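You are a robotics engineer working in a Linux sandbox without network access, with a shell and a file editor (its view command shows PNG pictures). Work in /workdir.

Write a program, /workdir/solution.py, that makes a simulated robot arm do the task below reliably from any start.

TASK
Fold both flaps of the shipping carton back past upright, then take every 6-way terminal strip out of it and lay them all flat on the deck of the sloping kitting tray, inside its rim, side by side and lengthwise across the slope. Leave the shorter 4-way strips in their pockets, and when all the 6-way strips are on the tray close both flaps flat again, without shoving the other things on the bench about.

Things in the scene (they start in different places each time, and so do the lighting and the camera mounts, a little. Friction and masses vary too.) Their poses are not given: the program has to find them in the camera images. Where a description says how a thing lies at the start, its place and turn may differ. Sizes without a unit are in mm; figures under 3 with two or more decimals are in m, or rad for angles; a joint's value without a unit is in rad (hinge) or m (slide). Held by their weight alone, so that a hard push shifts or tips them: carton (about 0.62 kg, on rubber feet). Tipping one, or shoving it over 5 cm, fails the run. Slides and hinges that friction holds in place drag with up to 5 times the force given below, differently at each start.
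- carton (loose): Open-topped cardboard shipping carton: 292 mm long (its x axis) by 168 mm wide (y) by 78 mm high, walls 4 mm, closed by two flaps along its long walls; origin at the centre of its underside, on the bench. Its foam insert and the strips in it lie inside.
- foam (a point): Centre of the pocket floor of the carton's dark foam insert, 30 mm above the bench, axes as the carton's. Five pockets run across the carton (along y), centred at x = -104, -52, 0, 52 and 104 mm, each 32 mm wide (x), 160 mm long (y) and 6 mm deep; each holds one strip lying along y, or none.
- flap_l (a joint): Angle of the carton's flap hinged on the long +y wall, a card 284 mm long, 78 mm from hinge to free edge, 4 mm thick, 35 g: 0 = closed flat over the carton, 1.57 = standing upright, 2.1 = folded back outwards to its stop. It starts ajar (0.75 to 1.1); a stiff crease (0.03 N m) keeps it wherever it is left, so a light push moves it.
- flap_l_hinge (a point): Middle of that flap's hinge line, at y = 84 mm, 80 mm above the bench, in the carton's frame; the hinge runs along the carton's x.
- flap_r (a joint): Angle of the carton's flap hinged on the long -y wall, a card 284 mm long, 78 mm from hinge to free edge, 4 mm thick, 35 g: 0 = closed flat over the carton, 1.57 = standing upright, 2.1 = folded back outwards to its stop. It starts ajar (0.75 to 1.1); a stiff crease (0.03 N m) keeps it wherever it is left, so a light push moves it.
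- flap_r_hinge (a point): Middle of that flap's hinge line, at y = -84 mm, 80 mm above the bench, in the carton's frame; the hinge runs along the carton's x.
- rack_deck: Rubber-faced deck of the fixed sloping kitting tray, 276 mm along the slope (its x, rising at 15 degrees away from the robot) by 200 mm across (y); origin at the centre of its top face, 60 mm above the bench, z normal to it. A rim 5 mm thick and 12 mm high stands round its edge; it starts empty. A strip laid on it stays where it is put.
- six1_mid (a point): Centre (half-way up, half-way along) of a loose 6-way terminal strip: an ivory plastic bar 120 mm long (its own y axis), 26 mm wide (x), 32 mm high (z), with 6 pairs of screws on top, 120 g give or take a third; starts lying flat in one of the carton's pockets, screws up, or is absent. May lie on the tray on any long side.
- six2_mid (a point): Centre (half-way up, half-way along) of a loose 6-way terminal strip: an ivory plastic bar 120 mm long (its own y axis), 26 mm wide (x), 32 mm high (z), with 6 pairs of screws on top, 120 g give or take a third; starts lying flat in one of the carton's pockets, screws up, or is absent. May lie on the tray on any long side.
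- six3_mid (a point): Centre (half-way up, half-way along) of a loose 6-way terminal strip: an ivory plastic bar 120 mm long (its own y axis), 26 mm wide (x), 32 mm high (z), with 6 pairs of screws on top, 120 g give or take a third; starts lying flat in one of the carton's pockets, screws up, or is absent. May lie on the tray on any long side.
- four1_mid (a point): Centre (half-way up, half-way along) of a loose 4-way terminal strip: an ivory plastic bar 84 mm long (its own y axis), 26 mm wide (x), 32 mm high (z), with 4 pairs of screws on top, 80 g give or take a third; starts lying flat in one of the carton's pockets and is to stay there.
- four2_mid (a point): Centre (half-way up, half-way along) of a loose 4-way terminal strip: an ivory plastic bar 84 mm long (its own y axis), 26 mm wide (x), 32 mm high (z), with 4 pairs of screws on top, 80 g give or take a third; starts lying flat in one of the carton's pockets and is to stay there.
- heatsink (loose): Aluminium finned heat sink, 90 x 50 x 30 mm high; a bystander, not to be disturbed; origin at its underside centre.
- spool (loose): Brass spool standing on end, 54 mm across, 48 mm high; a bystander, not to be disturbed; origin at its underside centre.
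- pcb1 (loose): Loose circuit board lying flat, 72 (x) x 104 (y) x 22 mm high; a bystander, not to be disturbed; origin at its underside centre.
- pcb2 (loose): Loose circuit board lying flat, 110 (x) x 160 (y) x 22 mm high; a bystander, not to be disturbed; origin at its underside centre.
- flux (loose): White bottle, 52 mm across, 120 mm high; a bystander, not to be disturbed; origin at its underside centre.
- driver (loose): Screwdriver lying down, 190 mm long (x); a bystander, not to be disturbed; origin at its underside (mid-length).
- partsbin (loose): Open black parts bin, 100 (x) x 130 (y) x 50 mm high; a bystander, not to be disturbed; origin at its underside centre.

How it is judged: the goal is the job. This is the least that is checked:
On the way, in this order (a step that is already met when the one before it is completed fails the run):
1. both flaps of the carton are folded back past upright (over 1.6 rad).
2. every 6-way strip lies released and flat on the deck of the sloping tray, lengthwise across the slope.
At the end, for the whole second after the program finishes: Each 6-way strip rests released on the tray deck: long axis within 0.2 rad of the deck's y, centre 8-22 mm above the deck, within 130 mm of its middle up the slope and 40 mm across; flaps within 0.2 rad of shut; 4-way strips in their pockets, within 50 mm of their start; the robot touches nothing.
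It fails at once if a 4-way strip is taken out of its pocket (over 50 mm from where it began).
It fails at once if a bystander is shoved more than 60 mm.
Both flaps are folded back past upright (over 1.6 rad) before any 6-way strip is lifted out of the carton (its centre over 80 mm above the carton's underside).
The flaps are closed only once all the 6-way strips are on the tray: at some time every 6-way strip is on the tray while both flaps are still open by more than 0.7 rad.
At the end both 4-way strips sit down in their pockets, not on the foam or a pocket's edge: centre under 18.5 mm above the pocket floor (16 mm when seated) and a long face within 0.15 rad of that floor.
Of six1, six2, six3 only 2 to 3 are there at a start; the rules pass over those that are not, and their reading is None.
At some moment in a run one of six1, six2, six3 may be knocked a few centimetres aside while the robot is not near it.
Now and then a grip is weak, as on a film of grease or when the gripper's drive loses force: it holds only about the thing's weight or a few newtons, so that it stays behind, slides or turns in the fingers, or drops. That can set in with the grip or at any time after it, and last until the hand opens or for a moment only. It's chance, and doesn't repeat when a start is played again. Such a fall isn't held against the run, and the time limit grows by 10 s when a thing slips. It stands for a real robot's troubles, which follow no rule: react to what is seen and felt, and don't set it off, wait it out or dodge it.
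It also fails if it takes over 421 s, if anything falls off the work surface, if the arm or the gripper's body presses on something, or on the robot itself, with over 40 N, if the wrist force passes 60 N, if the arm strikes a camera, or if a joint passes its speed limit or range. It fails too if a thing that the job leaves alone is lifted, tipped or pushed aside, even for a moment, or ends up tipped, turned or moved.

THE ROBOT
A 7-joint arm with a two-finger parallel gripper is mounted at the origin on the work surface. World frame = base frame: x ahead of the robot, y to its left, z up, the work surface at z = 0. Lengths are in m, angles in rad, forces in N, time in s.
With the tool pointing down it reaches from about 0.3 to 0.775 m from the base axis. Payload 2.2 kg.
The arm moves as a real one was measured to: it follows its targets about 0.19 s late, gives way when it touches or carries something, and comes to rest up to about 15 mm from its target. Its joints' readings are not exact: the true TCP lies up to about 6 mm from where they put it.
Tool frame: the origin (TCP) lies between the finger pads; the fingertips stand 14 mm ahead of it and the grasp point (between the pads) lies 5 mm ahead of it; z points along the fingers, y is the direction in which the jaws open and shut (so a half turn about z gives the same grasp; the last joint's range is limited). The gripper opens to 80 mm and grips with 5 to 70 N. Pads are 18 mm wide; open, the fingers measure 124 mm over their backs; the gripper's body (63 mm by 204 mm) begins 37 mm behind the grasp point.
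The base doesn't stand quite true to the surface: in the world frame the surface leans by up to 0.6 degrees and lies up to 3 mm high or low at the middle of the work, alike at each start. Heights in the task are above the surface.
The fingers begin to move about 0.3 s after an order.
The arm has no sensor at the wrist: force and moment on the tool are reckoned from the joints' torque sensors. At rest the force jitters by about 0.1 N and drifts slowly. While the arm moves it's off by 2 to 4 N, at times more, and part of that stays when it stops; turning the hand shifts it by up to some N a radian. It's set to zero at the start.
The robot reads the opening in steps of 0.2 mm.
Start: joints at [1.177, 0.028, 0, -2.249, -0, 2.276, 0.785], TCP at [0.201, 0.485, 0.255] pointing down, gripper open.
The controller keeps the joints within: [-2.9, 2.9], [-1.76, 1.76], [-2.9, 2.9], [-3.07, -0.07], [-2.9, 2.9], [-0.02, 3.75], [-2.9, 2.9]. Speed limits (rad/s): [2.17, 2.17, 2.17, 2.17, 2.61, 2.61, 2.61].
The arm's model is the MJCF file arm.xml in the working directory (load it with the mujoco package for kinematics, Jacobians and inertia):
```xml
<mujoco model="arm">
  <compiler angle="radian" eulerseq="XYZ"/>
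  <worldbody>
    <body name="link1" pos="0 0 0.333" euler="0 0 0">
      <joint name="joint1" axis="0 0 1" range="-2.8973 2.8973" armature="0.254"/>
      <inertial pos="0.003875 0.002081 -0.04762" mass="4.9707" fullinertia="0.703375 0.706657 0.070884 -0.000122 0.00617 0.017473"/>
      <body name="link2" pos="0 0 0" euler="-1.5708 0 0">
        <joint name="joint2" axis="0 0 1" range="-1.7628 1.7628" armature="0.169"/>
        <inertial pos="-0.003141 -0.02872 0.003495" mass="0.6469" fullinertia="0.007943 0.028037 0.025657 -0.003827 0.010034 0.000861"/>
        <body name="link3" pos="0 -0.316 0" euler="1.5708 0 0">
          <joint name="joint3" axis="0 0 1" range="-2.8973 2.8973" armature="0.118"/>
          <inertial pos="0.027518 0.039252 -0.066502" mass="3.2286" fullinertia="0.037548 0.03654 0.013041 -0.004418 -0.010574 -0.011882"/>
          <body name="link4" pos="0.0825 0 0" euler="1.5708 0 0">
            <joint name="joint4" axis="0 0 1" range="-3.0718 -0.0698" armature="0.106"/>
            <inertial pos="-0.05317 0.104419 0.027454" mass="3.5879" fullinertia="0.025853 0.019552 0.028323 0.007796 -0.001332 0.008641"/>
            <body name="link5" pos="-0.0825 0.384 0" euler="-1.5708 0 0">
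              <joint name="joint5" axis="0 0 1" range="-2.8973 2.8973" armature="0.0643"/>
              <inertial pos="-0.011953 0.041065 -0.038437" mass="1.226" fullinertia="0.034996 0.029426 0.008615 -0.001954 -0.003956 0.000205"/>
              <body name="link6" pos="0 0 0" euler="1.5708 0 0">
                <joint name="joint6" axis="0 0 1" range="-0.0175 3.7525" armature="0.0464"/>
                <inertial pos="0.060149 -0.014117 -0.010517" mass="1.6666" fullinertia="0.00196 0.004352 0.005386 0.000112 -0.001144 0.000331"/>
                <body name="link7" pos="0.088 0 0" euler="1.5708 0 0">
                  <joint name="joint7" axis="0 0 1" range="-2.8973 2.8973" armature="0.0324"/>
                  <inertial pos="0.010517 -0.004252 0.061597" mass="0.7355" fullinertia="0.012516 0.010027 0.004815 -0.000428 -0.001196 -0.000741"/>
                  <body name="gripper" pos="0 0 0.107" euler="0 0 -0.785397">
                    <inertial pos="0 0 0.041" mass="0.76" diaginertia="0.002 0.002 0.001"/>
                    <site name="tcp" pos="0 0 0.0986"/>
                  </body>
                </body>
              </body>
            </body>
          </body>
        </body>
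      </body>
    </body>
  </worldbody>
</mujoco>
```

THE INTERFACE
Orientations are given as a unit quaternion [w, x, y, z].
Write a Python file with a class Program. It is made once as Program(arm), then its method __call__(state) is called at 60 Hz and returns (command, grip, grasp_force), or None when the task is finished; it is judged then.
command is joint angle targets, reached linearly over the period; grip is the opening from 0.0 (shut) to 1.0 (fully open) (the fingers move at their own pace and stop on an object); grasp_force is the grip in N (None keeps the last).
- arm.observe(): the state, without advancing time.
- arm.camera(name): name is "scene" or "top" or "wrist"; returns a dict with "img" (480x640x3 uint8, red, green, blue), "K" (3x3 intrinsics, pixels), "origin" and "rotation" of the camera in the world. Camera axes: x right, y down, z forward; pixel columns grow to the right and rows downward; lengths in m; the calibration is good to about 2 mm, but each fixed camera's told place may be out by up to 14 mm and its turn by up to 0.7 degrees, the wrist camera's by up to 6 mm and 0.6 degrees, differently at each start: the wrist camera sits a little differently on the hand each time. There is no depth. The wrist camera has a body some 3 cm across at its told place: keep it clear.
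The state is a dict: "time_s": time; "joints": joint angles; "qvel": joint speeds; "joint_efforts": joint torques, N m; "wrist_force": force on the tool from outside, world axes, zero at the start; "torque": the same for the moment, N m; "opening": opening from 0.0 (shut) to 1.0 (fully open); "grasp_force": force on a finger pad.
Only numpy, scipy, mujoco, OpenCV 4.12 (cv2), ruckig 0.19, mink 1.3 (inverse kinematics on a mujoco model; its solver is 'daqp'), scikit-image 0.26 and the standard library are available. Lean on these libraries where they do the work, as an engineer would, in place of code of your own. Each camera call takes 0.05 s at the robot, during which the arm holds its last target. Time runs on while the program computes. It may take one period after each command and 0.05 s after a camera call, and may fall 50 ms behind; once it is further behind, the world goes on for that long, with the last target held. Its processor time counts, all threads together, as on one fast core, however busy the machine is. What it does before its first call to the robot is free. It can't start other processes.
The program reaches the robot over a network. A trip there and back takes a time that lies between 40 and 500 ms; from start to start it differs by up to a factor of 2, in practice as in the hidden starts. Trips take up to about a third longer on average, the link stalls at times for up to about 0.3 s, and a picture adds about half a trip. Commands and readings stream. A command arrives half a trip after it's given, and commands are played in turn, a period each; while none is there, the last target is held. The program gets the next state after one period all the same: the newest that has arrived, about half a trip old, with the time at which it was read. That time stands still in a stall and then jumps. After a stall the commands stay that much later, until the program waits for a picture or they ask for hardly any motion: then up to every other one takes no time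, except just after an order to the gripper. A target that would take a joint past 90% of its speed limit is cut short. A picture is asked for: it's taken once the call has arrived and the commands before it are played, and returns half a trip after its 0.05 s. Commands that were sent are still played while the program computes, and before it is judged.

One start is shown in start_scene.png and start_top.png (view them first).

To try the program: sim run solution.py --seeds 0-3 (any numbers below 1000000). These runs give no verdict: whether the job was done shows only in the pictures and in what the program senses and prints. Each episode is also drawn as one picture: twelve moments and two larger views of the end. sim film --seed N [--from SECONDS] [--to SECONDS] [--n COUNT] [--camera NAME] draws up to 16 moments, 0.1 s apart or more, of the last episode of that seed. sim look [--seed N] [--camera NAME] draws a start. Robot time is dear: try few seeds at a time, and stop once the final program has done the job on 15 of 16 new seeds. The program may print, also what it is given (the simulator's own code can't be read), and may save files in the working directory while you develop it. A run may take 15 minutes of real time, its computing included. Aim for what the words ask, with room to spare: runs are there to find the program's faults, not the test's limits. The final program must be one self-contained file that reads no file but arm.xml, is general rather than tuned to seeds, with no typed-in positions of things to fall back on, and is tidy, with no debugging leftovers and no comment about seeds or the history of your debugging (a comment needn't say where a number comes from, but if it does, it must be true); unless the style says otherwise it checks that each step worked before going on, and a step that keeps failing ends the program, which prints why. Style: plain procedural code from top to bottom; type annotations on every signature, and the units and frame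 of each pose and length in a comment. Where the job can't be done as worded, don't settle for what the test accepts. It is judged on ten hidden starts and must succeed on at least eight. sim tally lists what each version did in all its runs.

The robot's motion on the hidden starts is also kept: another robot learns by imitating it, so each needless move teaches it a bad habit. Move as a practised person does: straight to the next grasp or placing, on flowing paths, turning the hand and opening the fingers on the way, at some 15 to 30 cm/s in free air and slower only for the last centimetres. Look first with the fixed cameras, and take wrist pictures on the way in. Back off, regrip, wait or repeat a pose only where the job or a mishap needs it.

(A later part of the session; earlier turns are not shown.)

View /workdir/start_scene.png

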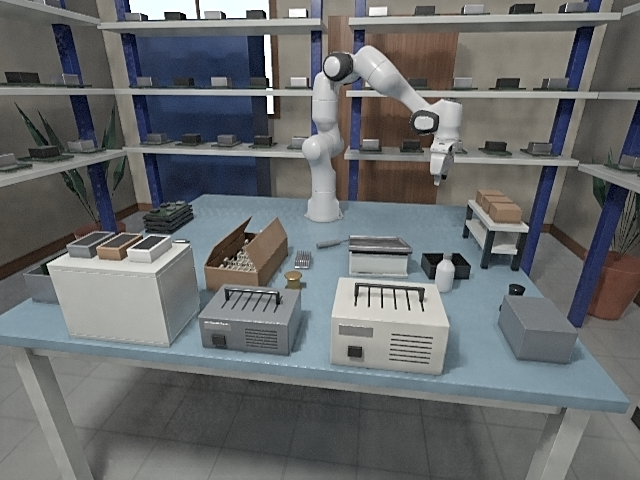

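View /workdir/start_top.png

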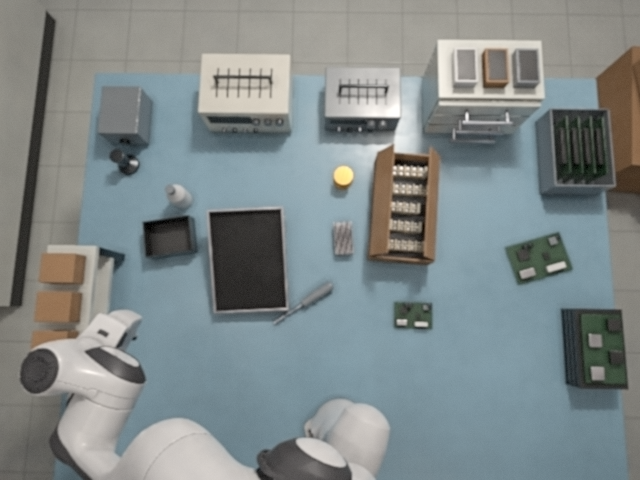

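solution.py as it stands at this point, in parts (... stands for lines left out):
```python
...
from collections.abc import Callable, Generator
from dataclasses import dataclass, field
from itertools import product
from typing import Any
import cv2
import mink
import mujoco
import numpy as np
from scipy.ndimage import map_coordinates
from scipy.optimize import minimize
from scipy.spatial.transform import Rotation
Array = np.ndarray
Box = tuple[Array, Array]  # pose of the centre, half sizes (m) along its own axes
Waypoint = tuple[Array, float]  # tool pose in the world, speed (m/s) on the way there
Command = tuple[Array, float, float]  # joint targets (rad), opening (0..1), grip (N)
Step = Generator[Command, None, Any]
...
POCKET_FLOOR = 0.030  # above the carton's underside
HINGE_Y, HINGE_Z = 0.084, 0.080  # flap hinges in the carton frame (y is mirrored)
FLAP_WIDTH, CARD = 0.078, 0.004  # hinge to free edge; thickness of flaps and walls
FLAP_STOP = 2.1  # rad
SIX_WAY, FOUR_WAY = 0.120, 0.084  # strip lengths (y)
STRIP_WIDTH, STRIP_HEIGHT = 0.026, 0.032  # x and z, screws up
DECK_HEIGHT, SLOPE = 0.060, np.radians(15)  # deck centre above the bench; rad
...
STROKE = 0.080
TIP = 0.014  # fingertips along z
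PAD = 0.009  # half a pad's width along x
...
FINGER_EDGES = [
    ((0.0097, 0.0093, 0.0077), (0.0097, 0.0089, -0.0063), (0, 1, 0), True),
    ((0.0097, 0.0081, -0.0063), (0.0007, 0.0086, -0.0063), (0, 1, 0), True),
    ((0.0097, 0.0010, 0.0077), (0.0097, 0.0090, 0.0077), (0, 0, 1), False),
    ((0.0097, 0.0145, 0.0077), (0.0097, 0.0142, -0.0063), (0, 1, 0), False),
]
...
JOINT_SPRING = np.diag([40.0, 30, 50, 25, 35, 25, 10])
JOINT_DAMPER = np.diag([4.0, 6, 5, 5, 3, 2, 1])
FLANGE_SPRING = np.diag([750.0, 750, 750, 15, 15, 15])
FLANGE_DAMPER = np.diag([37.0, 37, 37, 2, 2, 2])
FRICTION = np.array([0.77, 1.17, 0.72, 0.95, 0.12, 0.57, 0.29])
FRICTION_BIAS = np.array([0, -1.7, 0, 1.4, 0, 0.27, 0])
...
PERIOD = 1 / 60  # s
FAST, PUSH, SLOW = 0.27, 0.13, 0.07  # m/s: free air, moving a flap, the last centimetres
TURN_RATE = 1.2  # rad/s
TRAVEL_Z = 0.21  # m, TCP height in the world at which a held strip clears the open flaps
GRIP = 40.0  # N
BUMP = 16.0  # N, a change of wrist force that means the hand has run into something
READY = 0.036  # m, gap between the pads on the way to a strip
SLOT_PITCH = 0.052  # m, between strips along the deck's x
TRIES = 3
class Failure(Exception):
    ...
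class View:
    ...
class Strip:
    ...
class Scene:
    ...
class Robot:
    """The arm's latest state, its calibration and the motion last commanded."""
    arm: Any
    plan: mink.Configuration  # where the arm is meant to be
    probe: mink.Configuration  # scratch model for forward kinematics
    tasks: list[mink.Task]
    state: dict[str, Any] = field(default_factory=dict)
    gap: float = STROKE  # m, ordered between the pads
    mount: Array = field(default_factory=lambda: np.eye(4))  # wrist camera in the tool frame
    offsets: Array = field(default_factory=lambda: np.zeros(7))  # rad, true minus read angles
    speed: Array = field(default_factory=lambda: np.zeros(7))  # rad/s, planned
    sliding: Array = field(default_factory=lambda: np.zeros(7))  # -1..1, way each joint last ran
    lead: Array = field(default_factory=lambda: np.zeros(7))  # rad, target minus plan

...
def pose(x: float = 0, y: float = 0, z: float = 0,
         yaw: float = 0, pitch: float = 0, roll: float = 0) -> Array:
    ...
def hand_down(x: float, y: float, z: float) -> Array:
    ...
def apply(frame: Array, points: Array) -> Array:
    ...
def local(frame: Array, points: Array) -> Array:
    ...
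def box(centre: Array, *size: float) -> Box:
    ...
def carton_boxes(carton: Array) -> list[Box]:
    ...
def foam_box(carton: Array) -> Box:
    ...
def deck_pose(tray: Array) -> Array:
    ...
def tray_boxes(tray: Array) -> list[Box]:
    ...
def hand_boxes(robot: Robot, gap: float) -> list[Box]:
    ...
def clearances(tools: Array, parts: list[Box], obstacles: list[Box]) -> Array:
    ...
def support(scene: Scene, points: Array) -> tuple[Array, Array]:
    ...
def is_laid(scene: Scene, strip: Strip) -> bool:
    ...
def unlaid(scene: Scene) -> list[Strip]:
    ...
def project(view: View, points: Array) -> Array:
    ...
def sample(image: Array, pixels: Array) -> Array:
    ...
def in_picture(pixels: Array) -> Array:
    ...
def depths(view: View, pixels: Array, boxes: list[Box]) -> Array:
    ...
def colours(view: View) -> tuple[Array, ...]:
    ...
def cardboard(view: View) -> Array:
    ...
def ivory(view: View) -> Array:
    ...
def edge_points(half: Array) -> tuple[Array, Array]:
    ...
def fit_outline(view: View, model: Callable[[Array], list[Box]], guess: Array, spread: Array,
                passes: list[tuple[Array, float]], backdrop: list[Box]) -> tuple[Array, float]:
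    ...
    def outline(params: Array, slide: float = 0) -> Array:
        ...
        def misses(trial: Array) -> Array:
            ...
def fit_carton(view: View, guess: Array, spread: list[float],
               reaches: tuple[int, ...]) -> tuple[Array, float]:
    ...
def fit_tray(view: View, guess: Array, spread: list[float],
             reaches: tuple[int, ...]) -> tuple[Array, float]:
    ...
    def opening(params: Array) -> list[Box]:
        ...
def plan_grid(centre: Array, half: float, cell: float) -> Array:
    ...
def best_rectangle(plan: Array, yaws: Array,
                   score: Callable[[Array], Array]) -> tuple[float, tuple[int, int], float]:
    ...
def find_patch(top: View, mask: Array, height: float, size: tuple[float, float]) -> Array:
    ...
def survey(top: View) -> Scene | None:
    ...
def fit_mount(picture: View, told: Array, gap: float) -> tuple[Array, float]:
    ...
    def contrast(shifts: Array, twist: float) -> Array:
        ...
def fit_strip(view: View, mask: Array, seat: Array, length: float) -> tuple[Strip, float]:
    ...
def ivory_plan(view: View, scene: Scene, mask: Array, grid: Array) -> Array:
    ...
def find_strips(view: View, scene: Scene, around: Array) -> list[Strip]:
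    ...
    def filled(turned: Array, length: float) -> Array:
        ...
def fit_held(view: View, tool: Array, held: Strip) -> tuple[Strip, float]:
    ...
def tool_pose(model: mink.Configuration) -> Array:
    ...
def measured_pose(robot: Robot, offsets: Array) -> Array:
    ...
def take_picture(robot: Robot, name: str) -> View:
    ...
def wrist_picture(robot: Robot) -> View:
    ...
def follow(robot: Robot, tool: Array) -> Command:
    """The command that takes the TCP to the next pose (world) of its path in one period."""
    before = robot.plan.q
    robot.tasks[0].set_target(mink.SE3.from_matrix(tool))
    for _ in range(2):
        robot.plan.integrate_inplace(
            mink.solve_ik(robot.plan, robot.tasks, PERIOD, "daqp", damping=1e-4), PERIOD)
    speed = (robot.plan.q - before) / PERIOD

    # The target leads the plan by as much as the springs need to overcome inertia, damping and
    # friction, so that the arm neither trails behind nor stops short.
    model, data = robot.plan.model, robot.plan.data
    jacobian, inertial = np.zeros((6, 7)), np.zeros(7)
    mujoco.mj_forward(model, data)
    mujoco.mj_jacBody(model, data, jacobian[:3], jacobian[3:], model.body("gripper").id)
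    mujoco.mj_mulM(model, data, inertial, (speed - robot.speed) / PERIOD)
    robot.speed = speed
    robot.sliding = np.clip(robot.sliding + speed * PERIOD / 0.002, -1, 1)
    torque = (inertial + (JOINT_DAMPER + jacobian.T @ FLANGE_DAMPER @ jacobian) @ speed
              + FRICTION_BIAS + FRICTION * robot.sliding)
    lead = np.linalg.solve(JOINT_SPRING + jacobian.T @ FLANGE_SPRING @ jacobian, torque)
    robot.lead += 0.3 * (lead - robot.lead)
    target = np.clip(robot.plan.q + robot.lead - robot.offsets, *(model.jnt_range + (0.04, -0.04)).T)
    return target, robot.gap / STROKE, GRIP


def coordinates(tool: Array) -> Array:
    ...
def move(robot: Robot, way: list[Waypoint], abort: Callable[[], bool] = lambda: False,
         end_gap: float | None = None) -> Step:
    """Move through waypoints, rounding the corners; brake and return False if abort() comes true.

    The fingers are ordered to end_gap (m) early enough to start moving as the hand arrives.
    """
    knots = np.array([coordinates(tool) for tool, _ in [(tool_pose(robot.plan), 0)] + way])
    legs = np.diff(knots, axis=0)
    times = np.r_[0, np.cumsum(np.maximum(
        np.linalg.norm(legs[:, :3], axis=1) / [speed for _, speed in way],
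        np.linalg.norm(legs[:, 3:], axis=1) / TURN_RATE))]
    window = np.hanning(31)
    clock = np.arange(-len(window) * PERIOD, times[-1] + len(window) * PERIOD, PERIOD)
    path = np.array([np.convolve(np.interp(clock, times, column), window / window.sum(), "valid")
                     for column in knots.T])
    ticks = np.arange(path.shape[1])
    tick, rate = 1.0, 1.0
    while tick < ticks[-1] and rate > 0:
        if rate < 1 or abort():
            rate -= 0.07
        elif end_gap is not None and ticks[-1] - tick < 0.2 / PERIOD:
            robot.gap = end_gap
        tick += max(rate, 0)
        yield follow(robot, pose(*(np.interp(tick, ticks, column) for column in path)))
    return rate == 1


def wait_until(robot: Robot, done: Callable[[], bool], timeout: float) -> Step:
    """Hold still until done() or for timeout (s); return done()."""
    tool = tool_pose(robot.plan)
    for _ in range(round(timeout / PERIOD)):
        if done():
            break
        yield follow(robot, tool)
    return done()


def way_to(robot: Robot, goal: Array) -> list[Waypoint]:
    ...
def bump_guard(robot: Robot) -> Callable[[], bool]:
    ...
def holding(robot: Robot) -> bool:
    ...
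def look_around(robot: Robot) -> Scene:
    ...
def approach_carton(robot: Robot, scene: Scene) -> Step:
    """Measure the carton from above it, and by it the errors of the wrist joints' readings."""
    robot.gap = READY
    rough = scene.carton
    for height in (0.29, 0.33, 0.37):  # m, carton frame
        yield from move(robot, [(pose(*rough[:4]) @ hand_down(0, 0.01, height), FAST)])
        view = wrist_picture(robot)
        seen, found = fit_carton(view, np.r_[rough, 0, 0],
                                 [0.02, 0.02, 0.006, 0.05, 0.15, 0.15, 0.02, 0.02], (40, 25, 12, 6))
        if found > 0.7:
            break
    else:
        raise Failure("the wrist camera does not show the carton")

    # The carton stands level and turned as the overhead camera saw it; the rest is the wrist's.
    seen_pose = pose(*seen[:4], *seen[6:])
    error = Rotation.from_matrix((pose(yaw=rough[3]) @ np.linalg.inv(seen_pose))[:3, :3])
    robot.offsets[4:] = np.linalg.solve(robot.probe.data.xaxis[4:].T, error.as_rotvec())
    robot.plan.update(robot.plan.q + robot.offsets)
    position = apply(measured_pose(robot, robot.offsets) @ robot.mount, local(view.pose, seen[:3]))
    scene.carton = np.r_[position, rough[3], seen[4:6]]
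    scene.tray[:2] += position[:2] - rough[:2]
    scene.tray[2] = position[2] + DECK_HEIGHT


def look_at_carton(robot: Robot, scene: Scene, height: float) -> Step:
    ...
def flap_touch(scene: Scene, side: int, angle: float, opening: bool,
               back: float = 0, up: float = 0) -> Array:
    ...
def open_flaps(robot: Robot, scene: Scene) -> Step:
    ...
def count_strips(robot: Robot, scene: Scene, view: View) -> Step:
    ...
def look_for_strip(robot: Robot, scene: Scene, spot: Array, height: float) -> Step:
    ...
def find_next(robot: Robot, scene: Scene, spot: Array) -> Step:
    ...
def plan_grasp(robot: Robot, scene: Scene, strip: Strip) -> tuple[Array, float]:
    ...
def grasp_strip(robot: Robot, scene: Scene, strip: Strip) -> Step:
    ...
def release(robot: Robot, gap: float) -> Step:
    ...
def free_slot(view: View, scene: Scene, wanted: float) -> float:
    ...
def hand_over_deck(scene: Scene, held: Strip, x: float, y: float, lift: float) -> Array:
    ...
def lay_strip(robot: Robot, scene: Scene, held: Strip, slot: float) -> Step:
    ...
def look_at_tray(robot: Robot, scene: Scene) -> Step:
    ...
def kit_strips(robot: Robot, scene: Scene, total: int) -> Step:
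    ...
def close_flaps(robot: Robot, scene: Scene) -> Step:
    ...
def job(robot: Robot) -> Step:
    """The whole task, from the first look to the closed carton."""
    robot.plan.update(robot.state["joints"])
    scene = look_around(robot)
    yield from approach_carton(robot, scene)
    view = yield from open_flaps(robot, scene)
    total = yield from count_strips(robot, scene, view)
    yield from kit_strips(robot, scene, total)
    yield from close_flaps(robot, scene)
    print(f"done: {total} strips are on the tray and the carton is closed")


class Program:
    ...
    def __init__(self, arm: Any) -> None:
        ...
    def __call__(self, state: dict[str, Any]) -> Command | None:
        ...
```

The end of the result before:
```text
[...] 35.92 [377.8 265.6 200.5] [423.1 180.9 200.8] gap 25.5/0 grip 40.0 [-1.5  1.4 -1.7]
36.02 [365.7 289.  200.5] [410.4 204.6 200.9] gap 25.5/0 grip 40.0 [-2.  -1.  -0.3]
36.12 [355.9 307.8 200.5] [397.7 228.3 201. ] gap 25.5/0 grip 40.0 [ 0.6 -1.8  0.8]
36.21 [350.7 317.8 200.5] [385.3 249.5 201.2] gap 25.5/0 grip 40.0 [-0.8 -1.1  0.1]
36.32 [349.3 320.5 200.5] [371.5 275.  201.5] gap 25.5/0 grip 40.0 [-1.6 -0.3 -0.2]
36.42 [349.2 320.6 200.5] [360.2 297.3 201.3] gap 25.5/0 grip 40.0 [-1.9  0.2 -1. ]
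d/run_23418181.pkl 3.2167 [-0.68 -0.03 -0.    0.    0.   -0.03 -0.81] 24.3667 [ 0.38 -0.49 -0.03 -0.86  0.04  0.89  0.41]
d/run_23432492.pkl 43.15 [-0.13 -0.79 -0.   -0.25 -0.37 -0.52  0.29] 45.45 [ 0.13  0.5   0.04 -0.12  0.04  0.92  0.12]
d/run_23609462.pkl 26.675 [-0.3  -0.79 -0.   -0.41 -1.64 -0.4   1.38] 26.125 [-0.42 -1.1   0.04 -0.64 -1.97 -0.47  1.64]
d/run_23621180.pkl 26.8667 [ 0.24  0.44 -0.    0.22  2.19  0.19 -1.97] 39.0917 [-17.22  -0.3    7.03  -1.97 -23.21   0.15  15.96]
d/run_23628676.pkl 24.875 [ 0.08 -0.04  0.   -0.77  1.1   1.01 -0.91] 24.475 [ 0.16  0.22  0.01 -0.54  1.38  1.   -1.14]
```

```bash
cd /workdir; python - <<'E'
import pickle,numpy as np,glob
np.set_printoptions(precision=2,suppress=True,linewidth=150)
L=pickle.load(open('d/run_23621180.pkl','rb'))['log']
for l in L[::5]:
    if 38.0<l[0]['time_s']<39.6: print(round(l[0]['time_s'],2),l[1][0],l[0]['joints'],l[2][:3,3])
E
cat > ik.py <<'E'
import numpy as np,solution as S,mink,sys
np.set_printoptions(precision=2,suppress=True,linewidth=150)
def trial(tray,tilt,slot,cost,damp):
    P=S.Program(None); r=P.robot; r.tasks[1].set_cost(cost); 
    if damp is not None: r.tasks.append(mink.DampingTask(r.plan.model,damp))
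    r.plan.update(np.array([1.177,.028,0,-2.249,0,2.276,.785])); sc=S.Scene(np.array([.52,-np.sign(tray[1])*.2,0,0,2,2]),np.array(tray))
    held=S.Strip(np.linalg.inv(S.hand_down(0,0,0)@S.pose(pitch=tilt)@S.pose(z=-.014)),np.array([.026,.12,.032]))
    c=S.pose(*sc.carton[:4])@S.hand_down(0,0,.21); list(S.move(r,[(c,.27)])); Q=[];E=[]
    for way in ([(S.hand_over_deck(sc,held,slot+.045,0,.135),.27)],[(S.hand_over_deck(sc,held,slot,0,.022),.27),(S.hand_over_deck(sc,held,slot,0,0),.07)],None):
        way=way or S.way_to(r,c); Q+=[x[0] for x in S.move(r,way)]; D=np.linalg.inv(way[-1][0])@S.tool_pose(r.plan); E.append((np.linalg.norm(D[:3,3])*1e3,np.arccos(min(1,(np.trace(D[:3,:3])-1)/2))))
        if len(E)==2: q=r.plan.q
    return abs(np.diff(Q,axis=0)).max()*60,np.max(E,0),q
for cost,damp in (([0,0,.02,0,0,0,0],None),([0,0,.01,0,.01,0,0],None),([0,0,.005,0,.005,0,0],.03),([0,0,.01,0,.005,0,0],.05)):
    print(cost,damp)
    for tray in ((.453,.316,.06,.1),(.456,.233,.06,.1),(.456,-.241,.06,-.13),(.495,-.184,.06,.1),(.47,.1,.06,.15),(.63,.26,.06,-.1)):
        for tilt,slot in ((0,-.06),(.2,-.06),(.2,-.02)):
            print('  ',tray,tilt,slot,*trial(tray,tilt,slot,np.array(cost),damp))
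E
OMP_NUM_THREADS=1 python ik.py
```

```text
38.02 [ 0.59  0.39 -0.02 -2.53 -0.53  3.29  0.17] [ 0.55  0.31  0.09 -2.6  -0.18  3.24 -0.14] [0.39 0.31 0.07]
38.11 [ 0.59  0.39 -0.02 -2.53 -0.53  3.29  0.16] [ 0.55  0.33  0.06 -2.58 -0.35  3.24  0.01] [0.39 0.31 0.07]
38.19 [ 0.59  0.4  -0.02 -2.53 -0.52  3.29  0.15] [ 0.55  0.34  0.03 -2.57 -0.47  3.25  0.11] [0.39 0.31 0.07]
38.27 [ 0.59  0.4  -0.02 -2.53 -0.51  3.29  0.14] [ 0.56  0.35  0.02 -2.56 -0.51  3.26  0.15] [0.39 0.31 0.07]
38.35 [ 0.59  0.4  -0.01 -2.54 -0.51  3.29  0.13] [ 0.57  0.35  0.01 -2.56 -0.51  3.26  0.15] [0.39 0.31 0.07]
38.44 [ 0.59  0.4  -0.01 -2.54 -0.51  3.29  0.13] [ 0.58  0.35  0.   -2.56 -0.51  3.26  0.15] [0.39 0.31 0.07]
38.52 [ 0.59  0.4  -0.01 -2.54 -0.51  3.29  0.13] [ 0.58  0.35  0.   -2.56 -0.51  3.26  0.15] [0.39 0.31 0.07]
38.61 [ 0.59  0.4  -0.01 -2.54 -0.51  3.29  0.13] [ 0.58  0.36  0.   -2.56 -0.51  3.26  0.15] [0.39 0.31 0.07]
38.69 [ 0.58  0.39 -0.01 -2.54 -0.51  3.29  0.13] [ 0.58  0.36 -0.   -2.56 -0.51  3.26  0.15] [0.39 0.31 0.07]
38.76 [ 0.54  0.33  0.03 -2.57 -0.54  3.25  0.16] [ 0.58  0.37 -0.   -2.55 -0.51  3.26  0.15] [0.39 0.31 0.07]
38.86 [ 0.46  0.26  0.09 -2.61 -0.61  3.19  0.22] [ 0.58  0.38 -0.   -2.55 -0.51  3.26  0.15] [0.38 0.31 0.08]
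38.93 [ 0.38  0.16  0.2  -2.67 -0.48  3.14  0.09] [ 0.58  0.38 -0.   -2.55 -0.51  3.27  0.15] [0.38 0.31 0.09]
39.02 [ 0.5   0.04  0.24 -2.75  0.19  3.09 -0.45] [ 0.58  0.38 -0.   -2.55 -0.51  3.27  0.15] [0.37 0.3  0.11]
39.11 [ 1.09  0.01 -0.29 -2.7   0.69  3.01 -0.83] [ 0.57  0.38 -0.   -2.55 -0.52  3.27  0.15] [0.37 0.3  0.13]
39.18 [ 0.64 -0.09  0.03 -2.76  0.11  2.98 -0.37] [ 0.55  0.36  0.02 -2.56 -0.54  3.25  0.17] [0.36 0.29 0.15]
39.27 [ 0.65 -0.14  0.02 -2.75  0.02  2.92 -0.28] [ 0.49  0.32  0.08 -2.57 -0.55  3.22  0.17] [0.36 0.29 0.17]
39.35 [ 0.65 -0.11  0.02 -2.68 -0.12  2.85 -0.15] [ 0.44  0.27  0.14 -2.61 -0.48  3.19  0.1 ] [0.36 0.29 0.19]
39.43 [ 0.66 -0.05  0.01 -2.56 -0.26  2.75 -0.01] [ 0.43  0.21  0.16 -2.64 -0.34  3.17 -0.02] [0.37 0.3  0.2 ]
39.52 [ 0.69  0.01  0.   -2.46 -0.34  2.66  0.08] [ 0.48  0.14  0.14 -2.67 -0.14  3.12 -0.17] [0.38 0.31 0.21]
39.59 [ 0.71  0.01 -0.   -2.42 -0.36  2.6   0.1 ] [ 0.54  0.08  0.1  -2.68 -0.06  3.06 -0.24] [0.39 0.32 0.22]
[0, 0, 0.02, 0, 0, 0, 0] None
   (0.453, 0.316, 0.06, 0.1) 0 -0.06 1.4171103553770603 [0. 0.] [ 0.59  0.35 -0.   -2.46 -0.87  2.98  0.55]
   (0.453, 0.316, 0.06, 0.1) 0.2 -0.06 4.479016524753825 [0. 0.] [ 0.85  0.38  0.   -2.44  1.22  3.17 -1.29]
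   (0.453, 0.316, 0.06, 0.1) 0.2 -0.02 2.359014698453418 [0. 0.] [ 0.75  0.39  0.   -2.42  0.8   3.13 -0.96]
   (0.456, 0.233, 0.06, 0.1) 0 -0.06 2.540875551329451 [0. 0.] [ 0.38  0.29 -0.   -2.57 -1.11  3.06  0.6 ]
   (0.456, 0.233, 0.06, 0.1) 0.2 -0.06 4.455954724384759 [0. 0.] [ 0.71  0.32  0.   -2.5   1.6   3.12 -1.8 ]
   (0.456, 0.233, 0.06, 0.1) 0.2 -0.02 2.7873294946201077 [0. 0.] [ 0.64  0.32  0.   -2.48  1.22  3.1  -1.49]
   (0.456, -0.241, 0.06, -0.13) 0 -0.06 2.528118493918632 [0. 0.] [-0.4   0.29  0.   -2.56  1.09  3.07 -2.14]
   (0.456, -0.241, 0.06, -0.13) 0.2 -0.06 1.2209322346797435 [0. 0.] [-0.51  0.28  0.   -2.52  1.03  2.81 -2.18]
   (0.456, -0.241, 0.06, -0.13) 0.2 -0.02 0.9678665955672461 [0. 0.] [-0.49  0.31  0.   -2.44  0.91  2.79 -2.03]
   (0.495, -0.184, 0.06, 0.1) 0 -0.06 1.9063419067748555 [0. 0.] [-0.31  0.31  0.   -2.52  1.    3.02 -2.17]
   (0.495, -0.184, 0.06, 0.1) 0.2 -0.06 1.124743457993671 [0. 0.] [-0.41  0.31  0.   -2.47  0.92  2.76 -2.19]
   (0.495, -0.184, 0.06, 0.1) 0.2 -0.02 1.1023187819290259 [0. 0.] [-0.39  0.33  0.   -2.38  0.83  2.73 -2.07]
   (0.47, 0.1, 0.06, 0.15) 0 -0.06 9.615486543273091 [0. 0.] [-0.01  0.27 -0.   -2.62 -1.4   3.18  0.46]
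   (0.47, 0.1, 0.06, 0.15) 0.2 -0.06 2.774188696542126 [0. 0.] [ 0.35  0.23  0.   -2.61  1.54  3.   -2.13]
   (0.47, 0.1, 0.06, 0.15) 0.2 -0.02 2.0657513217393886 [0. 0.] [ 0.32  0.25  0.   -2.55  1.28  2.98 -1.9 ]
   (0.63, 0.26, 0.06, -0.1) 0 -0.06 0.8455413454353672 [0. 0.] [ 0.43  0.57 -0.   -2.06 -0.44  2.83  0.15]
   (0.63, 0.26, 0.06, -0.1) 0.2 -0.06 0.8657325288361173 [0. 0.] [ 0.47  0.57  0.   -2.14  0.28  3.03 -0.52]
   (0.63, 0.26, 0.06, -0.1) 0.2 -0.02 0.8213924723384647 [0. 0.] [ 0.42  0.61  0.   -2.02  0.23  2.95 -0.51]
[0, 0, 0.01, 0, 0.01, 0, 0] None
   (0.453, 0.316, 0.06, 0.1) 0 -0.06 4.752933457017838 [0.14 0.  ] [ 1.13  0.38 -0.42 -2.53 -0.1   3.08 -0.03]
   (0.453, 0.316, 0.06, 0.1) 0.2 -0.06 6.346388996216459 [0.03 0.  ] [ 0.54  0.36  0.11 -2.58 -0.02  3.27 -0.25]
   (0.453, 0.316, 0.06, 0.1) 0.2 -0.02 2.3479788806080992 [0.03 0.  ] [ 0.47  0.38  0.15 -2.48  0.01  3.19 -0.32]
   (0.456, 0.233, 0.06, 0.1) 0 -0.06 29.119417901008216 [0.23 0.  ] [ 1.01  0.31 -0.43 -2.68  0.01  3.19 -0.28]
   (0.456, 0.233, 0.06, 0.1) 0.2 -0.06 225.0372576796101 [0.14 0.  ] [ 0.17  0.31  0.28 -2.71 -0.12  3.33 -0.37]
   (0.456, 0.233, 0.06, 0.1) 0.2 -0.02 30.969211133715124 [0.15 0.  ] [ 0.1   0.33  0.34 -2.61 -0.04  3.23 -0.47]
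   (0.456, -0.241, 0.06, -0.13) 0 -0.06 23.730087042665687 [0.2 0. ] [-1.    0.31  0.41 -2.67 -0.01  3.19 -1.27]
   (0.456, -0.241, 0.06, -0.13) 0.2 -0.06 33.51602604131158 [0.46 0.  ] [-1.45  0.4   0.8  -2.61  0.17  3.   -1.55]
   (0.456, -0.241, 0.06, -0.13) 0.2 -0.02 5.135813384370698 [0.3 0. ] [-1.21  0.38  0.64 -2.5   0.35  2.93 -1.63]
   (0.495, -0.184, 0.06, 0.1) 0 -0.06 12.563565643069776 [0.2 0. ] [-0.92  0.34  0.46 -2.61  0.05  3.14 -1.44]
   (0.495, -0.184, 0.06, 0.1) 0.2 -0.06 5.6177151383259645 [0.32 0.  ] [-1.15  0.38  0.66 -2.53  0.37  2.91 -1.8 ]
   (0.495, -0.184, 0.06, 0.1) 0.2 -0.02 2.102700590448986 [0.21 0.  ] [-0.95  0.38  0.52 -2.43  0.43  2.84 -1.79]
   (0.47, 0.1, 0.06, 0.15) 0 -0.06 35.308980172349344 [0.03 0.  ] [ 0.32  0.23 -0.08 -2.8   0.03  3.29 -0.73]
   (0.47, 0.1, 0.06, 0.15) 0.2 -0.06 11.954995317028052 [1.62 0.  ] [ 0.06  0.24  0.29 -2.62  1.46  3.06 -2.08]
   (0.47, 0.1, 0.06, 0.15) 0.2 -0.02 185.73456141841032 [0.52 0.  ] [-0.61  0.35  0.71 -2.69 -0.07  3.19 -0.85]
   (0.63, 0.26, 0.06, -0.1) 0 -0.06 0.8148546129872897 [0.03 0.  ] [ 0.66  0.58 -0.21 -2.08 -0.12  2.87 -0.08]
   (0.63, 0.26, 0.06, -0.1) 0.2 -0.06 0.8605736908924133 [0.01 0.  ] [ 0.35  0.57  0.08 -2.15  0.03  3.04 -0.32]
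   (0.63, 0.26, 0.06, -0.1) 0.2 -0.02 0.8205916902357668 [0.01 0.  ] [ 0.32  0.61  0.09 -2.02  0.04  2.95 -0.37]
[0, 0, 0.005, 0, 0.005, 0, 0] 0.03
   (0.453, 0.316, 0.06, 0.1) 0 -0.06 1.0659292954493915 [0.04 0.  ] [ 0.97  0.36 -0.31 -2.51 -0.44  3.06  0.23]
   (0.453, 0.316, 0.06, 0.1) 0.2 -0.06 2.4490834641334565 [0.01 0.  ] [ 0.54  0.36  0.12 -2.58  0.05  3.27 -0.31]
   (0.453, 0.316, 0.06, 0.1) 0.2 -0.02 1.076718869942816 [0.01 0.  ] [ 0.48  0.38  0.14 -2.48  0.07  3.19 -0.38]
   (0.456, 0.233, 0.06, 0.1) 0 -0.06 2.0978628626302553 [0.08 0.  ] [ 0.85  0.29 -0.39 -2.64 -0.59  3.16  0.2 ]
   (0.456, 0.233, 0.06, 0.1) 0.2 -0.06 81.0109168686193 [0.05 0.  ] [ 0.06  0.34  0.53 -2.68  0.55  3.33 -0.93]
   (0.456, 0.233, 0.06, 0.1) 0.2 -0.02 4.710198624474122 [0.04 0.  ] [ 0.13  0.33  0.38 -2.6   0.3   3.23 -0.74]
   (0.456, -0.241, 0.06, -0.13) 0 -0.06 2.062736497273611 [0.07 0.  ] [-0.85  0.3   0.38 -2.64  0.53  3.17 -1.7 ]
   (0.456, -0.241, 0.06, -0.13) 0.2 -0.06 1.179487226800422 [0.12 0.  ] [-0.74  0.28  0.22 -2.53  0.94  2.86 -2.11]
   (0.456, -0.241, 0.06, -0.13) 0.2 -0.02 0.9578581308062084 [0.08 0.  ] [-0.76  0.31  0.25 -2.46  0.77  2.84 -1.94]
   (0.495, -0.184, 0.06, 0.1) 0 -0.06 1.480510787147129 [0.07 0.  ] [-0.73  0.32  0.36 -2.59  0.54  3.11 -1.82]
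   (0.495, -0.184, 0.06, 0.1) 0.2 -0.06 1.1251753052766844 [0.08 0.  ] [-0.66  0.31  0.23 -2.49  0.8   2.81 -2.11]
   (0.495, -0.184, 0.06, 0.1) 0.2 -0.02 1.1090958375407611 [0.05 0.  ] [-0.65  0.34  0.25 -2.4   0.68  2.79 -1.96]
   (0.47, 0.1, 0.06, 0.15) 0 -0.06 9.670637921583484 [0.01 0.  ] [ 0.35  0.23 -0.15 -2.8  -0.13  3.29 -0.59]
   (0.47, 0.1, 0.06, 0.15) 0.2 -0.06 3.397826452601147 [0.37 0.  ] [ 0.27  0.23  0.08 -2.61  1.52  3.01 -2.12]
   (0.47, 0.1, 0.06, 0.15) 0.2 -0.02 2.110585935280429 [0.26 0.  ] [ 0.01  0.26  0.3  -2.57  1.16  3.05 -1.81]
   (0.63, 0.26, 0.06, -0.1) 0 -0.06 0.8025028333703599 [0.01 0.  ] [ 0.62  0.58 -0.18 -2.08 -0.17  2.86 -0.04]
   (0.63, 0.26, 0.06, -0.1) 0.2 -0.06 0.8589538155827248 [0. 0.] [ 0.36  0.57  0.08 -2.15  0.04  3.04 -0.33]
   (0.63, 0.26, 0.06, -0.1) 0.2 -0.02 0.8186690014899856 [0. 0.] [ 0.32  0.61  0.08 -2.02  0.05  2.95 -0.38]
[0, 0, 0.01, 0, 0.005, 0, 0] 0.05
   (0.453, 0.316, 0.06, 0.1) 0 -0.06 1.0021246473105778 [0.12 0.  ] [ 0.79  0.35 -0.18 -2.48 -0.68  3.03  0.41]
   (0.453, 0.316, 0.06, 0.1) 0.2 -0.06 1.6273101248439792 [0.03 0.  ] [ 0.55  0.36  0.14 -2.58  0.14  3.27 -0.38]
   (0.453, 0.316, 0.06, 0.1) 0.2 -0.02 1.0229946330460509 [0.03 0.  ] [ 0.51  0.38  0.14 -2.48  0.19  3.18 -0.47]
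   (0.456, 0.233, 0.06, 0.1) 0 -0.06 2.0720306465425087 [0.29 0.  ] [ 0.63  0.29 -0.23 -2.6  -0.91  3.12  0.45]
   (0.456, 0.233, 0.06, 0.1) 0.2 -0.06 5.576760007667572 [1.03 0.  ] [ 0.39  0.33  0.31 -2.51  1.51  3.21 -1.76]
   (0.456, 0.233, 0.06, 0.1) 0.2 -0.02 3.071340246246849 [0.27 0.  ] [ 0.24  0.33  0.35 -2.56  0.72  3.21 -1.09]
   (0.456, -0.241, 0.06, -0.13) 0 -0.06 2.1663700548431697 [0.27 0.  ] [-0.66  0.29  0.24 -2.6   0.86  3.13 -1.95]
   (0.456, -0.241, 0.06, -0.13) 0.2 -0.06 1.0745676188513498 [0.13 0.  ] [-0.6   0.28  0.09 -2.53  0.99  2.83 -2.15]
   (0.456, -0.241, 0.06, -0.13) 0.2 -0.02 0.9424502700261339 [0.1 0. ] [-0.6   0.31  0.1  -2.44  0.86  2.81 -2.  ]
   (0.495, -0.184, 0.06, 0.1) 0 -0.06 1.3919059953937807 [0.19 0.  ] [-0.53  0.31  0.2  -2.55  0.81  3.07 -2.03]
   (0.495, -0.184, 0.06, 0.1) 0.2 -0.06 1.1142792975096105 [0.1 0. ] [-0.51  0.3   0.09 -2.48  0.88  2.78 -2.16]
   (0.495, -0.184, 0.06, 0.1) 0.2 -0.02 1.097515062231924 [0.07 0.  ] [-0.49  0.33  0.1  -2.39  0.78  2.75 -2.03]
   (0.47, 0.1, 0.06, 0.15) 0 -0.06 4.739073698020774 [0.04 0.  ] [ 0.36  0.23 -0.17 -2.8  -0.19  3.29 -0.55]
   (0.47, 0.1, 0.06, 0.15) 0.2 -0.06 2.925781367508953 [0.37 0.  ] [ 0.31  0.23  0.04 -2.61  1.53  3.01 -2.12]
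   (0.47, 0.1, 0.06, 0.15) 0.2 -0.02 1.9945263607783903 [0.28 0.  ] [ 0.21  0.25  0.11 -2.56  1.24  3.01 -1.87]
   (0.63, 0.26, 0.06, -0.1) 0 -0.06 0.8396347812149813 [0.02 0.  ] [ 0.53  0.57 -0.1  -2.07 -0.3   2.85  0.05]
   (0.63, 0.26, 0.06, -0.1) 0.2 -0.06 0.8601671459825233 [0.01 0.  ] [ 0.38  0.57  0.06 -2.14  0.11  3.04 -0.39]
   (0.63, 0.26, 0.06, -0.1) 0.2 -0.02 0.8193595255955111 [0.01 0.  ] [ 0.36  0.61  0.05 -2.02  0.12  2.95 -0.42]
```

```bash
cd /workdir; cat > ik.py <<'E'
import numpy as np,solution as S,mink,sys
np.set_printoptions(precision=2,suppress=True,linewidth=150)
def trial(tray,tilt,slot,cost,damp,wo,lim):
    P=S.Program(None); r=P.robot; r.tasks[1].set_cost(cost); r.tasks[0].set_orientation_cost(wo)
    r.tasks.append(mink.DampingTask(r.plan.model,damp))
    r.plan.update(np.array([1.177,.028,0,-2.249,0,2.276,.785])); sc=S.Scene(np.array([.52,-np.sign(tray[1])*.2,0,0,2,2]),np.array(tray))
    held=S.Strip(np.linalg.inv(S.hand_down(0,0,0)@S.pose(pitch=tilt)@S.pose(z=-.014)),np.array([.026,.12,.032]))
    c=S.pose(*sc.carton[:4])@S.hand_down(0,0,.21); list(S.move(r,[(c,.27)])); Q=[];E=[]
    for way in ([(S.hand_over_deck(sc,held,slot+.045,0,.135),.27)],[(S.hand_over_deck(sc,held,slot,0,.022),.27),(S.hand_over_deck(sc,held,slot,0,0),.07)],None):
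        way=way or S.way_to(r,c); Q+=[x[0] for x in S.move(r,way)]; D=np.linalg.inv(way[-1][0])@S.tool_pose(r.plan); E.append((np.linalg.norm(D[:3,3])*1e3,np.arccos(min(1,(np.trace(D[:3,:3])-1)/2))))
        if len(E)==2: q=r.plan.q
    return np.r_[abs(np.diff(Q,axis=0)).max()*60,np.max(E,0),abs(q[4])]
for c3,c5,damp,wo in ((.02,0,0,.5),(.01,.005,.03,.2),(.01,.01,.03,.2),(.01,.01,.06,.2),(.02,.02,.05,.2),(.01,.02,.05,.2),(.01,.01,.03,.1)):
  for far in (0,.05):
    out=[]
    for tray in ((.453,.316,.06,.1),(.456,.233,.06,.1),(.456,-.241,.06,-.13),(.495,-.184,.06,.1),(.5,.1,.06,.15),(.5,-.1,.06,-.15),(.63,.26,.06,-.1)):
        for tilt in (0,.1,.2):
            out.append(trial(tray,tilt,np.clip(.66-np.hypot(*tray[:2]),.03,.092)-.1-far,np.array([0,0,c3,0,c5,0,0]),damp,wo,0))
    print(c3,c5,damp,wo,far,np.max(out,0),np.mean(out,0))
E
OMP_NUM_THREADS=1 python ik.py
```

```text
0.02 0 0 0.5 0 [2.44 0.   0.   1.12] [1.26 0.   0.   0.65]
0.02 0 0 0.5 0.05 [6.78 0.   0.   1.58] [2.74 0.   0.   1.03]
0.01 0.005 0.03 0.2 0 [7.78 0.19 0.   0.96] [2.45 0.07 0.   0.43]
0.01 0.005 0.03 0.2 0.05 [19.29  0.53  0.01  1.33] [4.61 0.16 0.   0.61]
0.01 0.01 0.03 0.2 0 [8.23 0.31 0.   0.52] [4.01 0.11 0.   0.15]
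0.01 0.01 0.03 0.2 0.05 [45.59  0.47  0.01  0.69] [8.65 0.17 0.   0.15]
0.01 0.01 0.06 0.2 0 [5.86 0.4  0.01 0.75] [2.53 0.12 0.   0.3 ]
0.01 0.01 0.06 0.2 0.05 [9.63 1.09 0.02 1.15] [3.93 0.25 0.   0.42]
0.02 0.02 0.05 0.2 0 [22.48  1.17  0.02  0.46] [10.35  0.39  0.01  0.12]
0.02 0.02 0.05 0.2 0.05 [32.98  1.79  0.02  0.55] [14.39  0.63  0.01  0.1 ]
0.01 0.02 0.05 0.2 0 [23.41  0.49  0.01  0.1 ] [4.54 0.18 0.   0.03]
0.01 0.02 0.05 0.2 0.05 [69.16  0.75  0.01  0.08] [9.31 0.28 0.   0.02]
0.01 0.01 0.03 0.1 0 [18.54  0.28  0.02  0.5 ] [8.51 0.1  0.01 0.14]
0.01 0.01 0.03 0.1 0.05 [36.39  0.45  0.02  0.64] [12.28  0.16  0.01  0.13]
```

```bash
cd /workdir; python - <<'E'
s=open('solution.py').read()
s=s.replace('''    gap: float = STROKE ''','''    tool: Array = field(default_factory=lambda: np.eye(4))  # TCP pose last ordered, world
    gap: float = STROKE ''')
s=s.replace("    before = robot.plan.q\n","    before, robot.tool = robot.plan.q, tool\n")
s=s.replace("tool_pose(robot.plan)","robot.tool")
s=s.replace('''    robot.plan.update(robot.state["joints"])
''','''    robot.plan.update(robot.state["joints"])
    robot.tool = tool_pose(robot.plan)
''')
s=s.replace('''    robot.plan.update(robot.plan.q + robot.offsets)
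''','''    robot.plan.update(robot.plan.q + robot.offsets)
    robot.tool = tool_pose(robot.plan)
''')
open('solution.py','w').write(s)
s=open('ik.py').read()
s=s.replace("r.tasks.append(mink.DampingTask(r.plan.model,damp))","r.tasks[1].gain=damp").replace("; sc=S.Scene","; r.tool=S.tool_pose(r.plan); sc=S.Scene")
s=s.replace("((.02,0,0,.5),(.01,.005,.03,.2),(.01,.01,.03,.2),(.01,.01,.06,.2),(.02,.02,.05,.2),(.01,.02,.05,.2),(.01,.01,.03,.1))","((.02,0,1,.5),(.02,.02,.02,.3),(.04,.04,.02,.3),(.06,.06,.01,.2),(.1,.1,.01,.2),(.1,.1,.005,.2),(.1,.07,.01,.15))")
open('ik.py','w').write(s)
E
OMP_NUM_THREADS=1 python ik.py
```

```text
0.02 0 1 0.5 0 [2.44 0.   0.   1.12] [1.26 0.   0.   0.65]
0.02 0 1 0.5 0.05 [6.78 0.   0.   1.58] [2.74 0.   0.   1.03]
0.02 0.02 0.02 0.3 0 [3.39 0.03 0.   0.78] [1.18 0.01 0.   0.32]
0.02 0.02 0.02 0.3 0.05 [163.02   0.1    0.     1.28] [9.65 0.02 0.   0.49]
0.04 0.04 0.02 0.3 0 [4.58 0.12 0.   0.7 ] [1.36 0.04 0.   0.28]
0.04 0.04 0.02 0.3 0.05 [24.17  0.39  0.    1.23] [3.9  0.08 0.   0.41]
0.06 0.06 0.01 0.2 0 [1.99 0.16 0.   0.83] [1.07 0.05 0.   0.35]
0.06 0.06 0.01 0.2 0.05 [8.66 0.42 0.01 1.28] [1.81 0.1  0.   0.52]
0.1 0.1 0.01 0.2 0 [1.77 0.42 0.01 0.8 ] [1.06 0.12 0.   0.34]
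0.1 0.1 0.01 0.2 0.05 [6.11 1.09 0.01 1.21] [1.58 0.26 0.   0.47]
0.1 0.1 0.005 0.2 0 [1.2  0.26 0.   0.89] [1.02 0.07 0.   0.4 ]
0.1 0.1 0.005 0.2 0.05 [2.79 0.57 0.01 1.3 ] [1.39 0.16 0.   0.58]
0.1 0.07 0.01 0.15 0 [1.2  0.32 0.01 0.92] [1.02 0.1  0.   0.42]
0.1 0.07 0.01 0.15 0.05 [4.81 0.57 0.02 1.28] [1.45 0.21 0.01 0.57]
```

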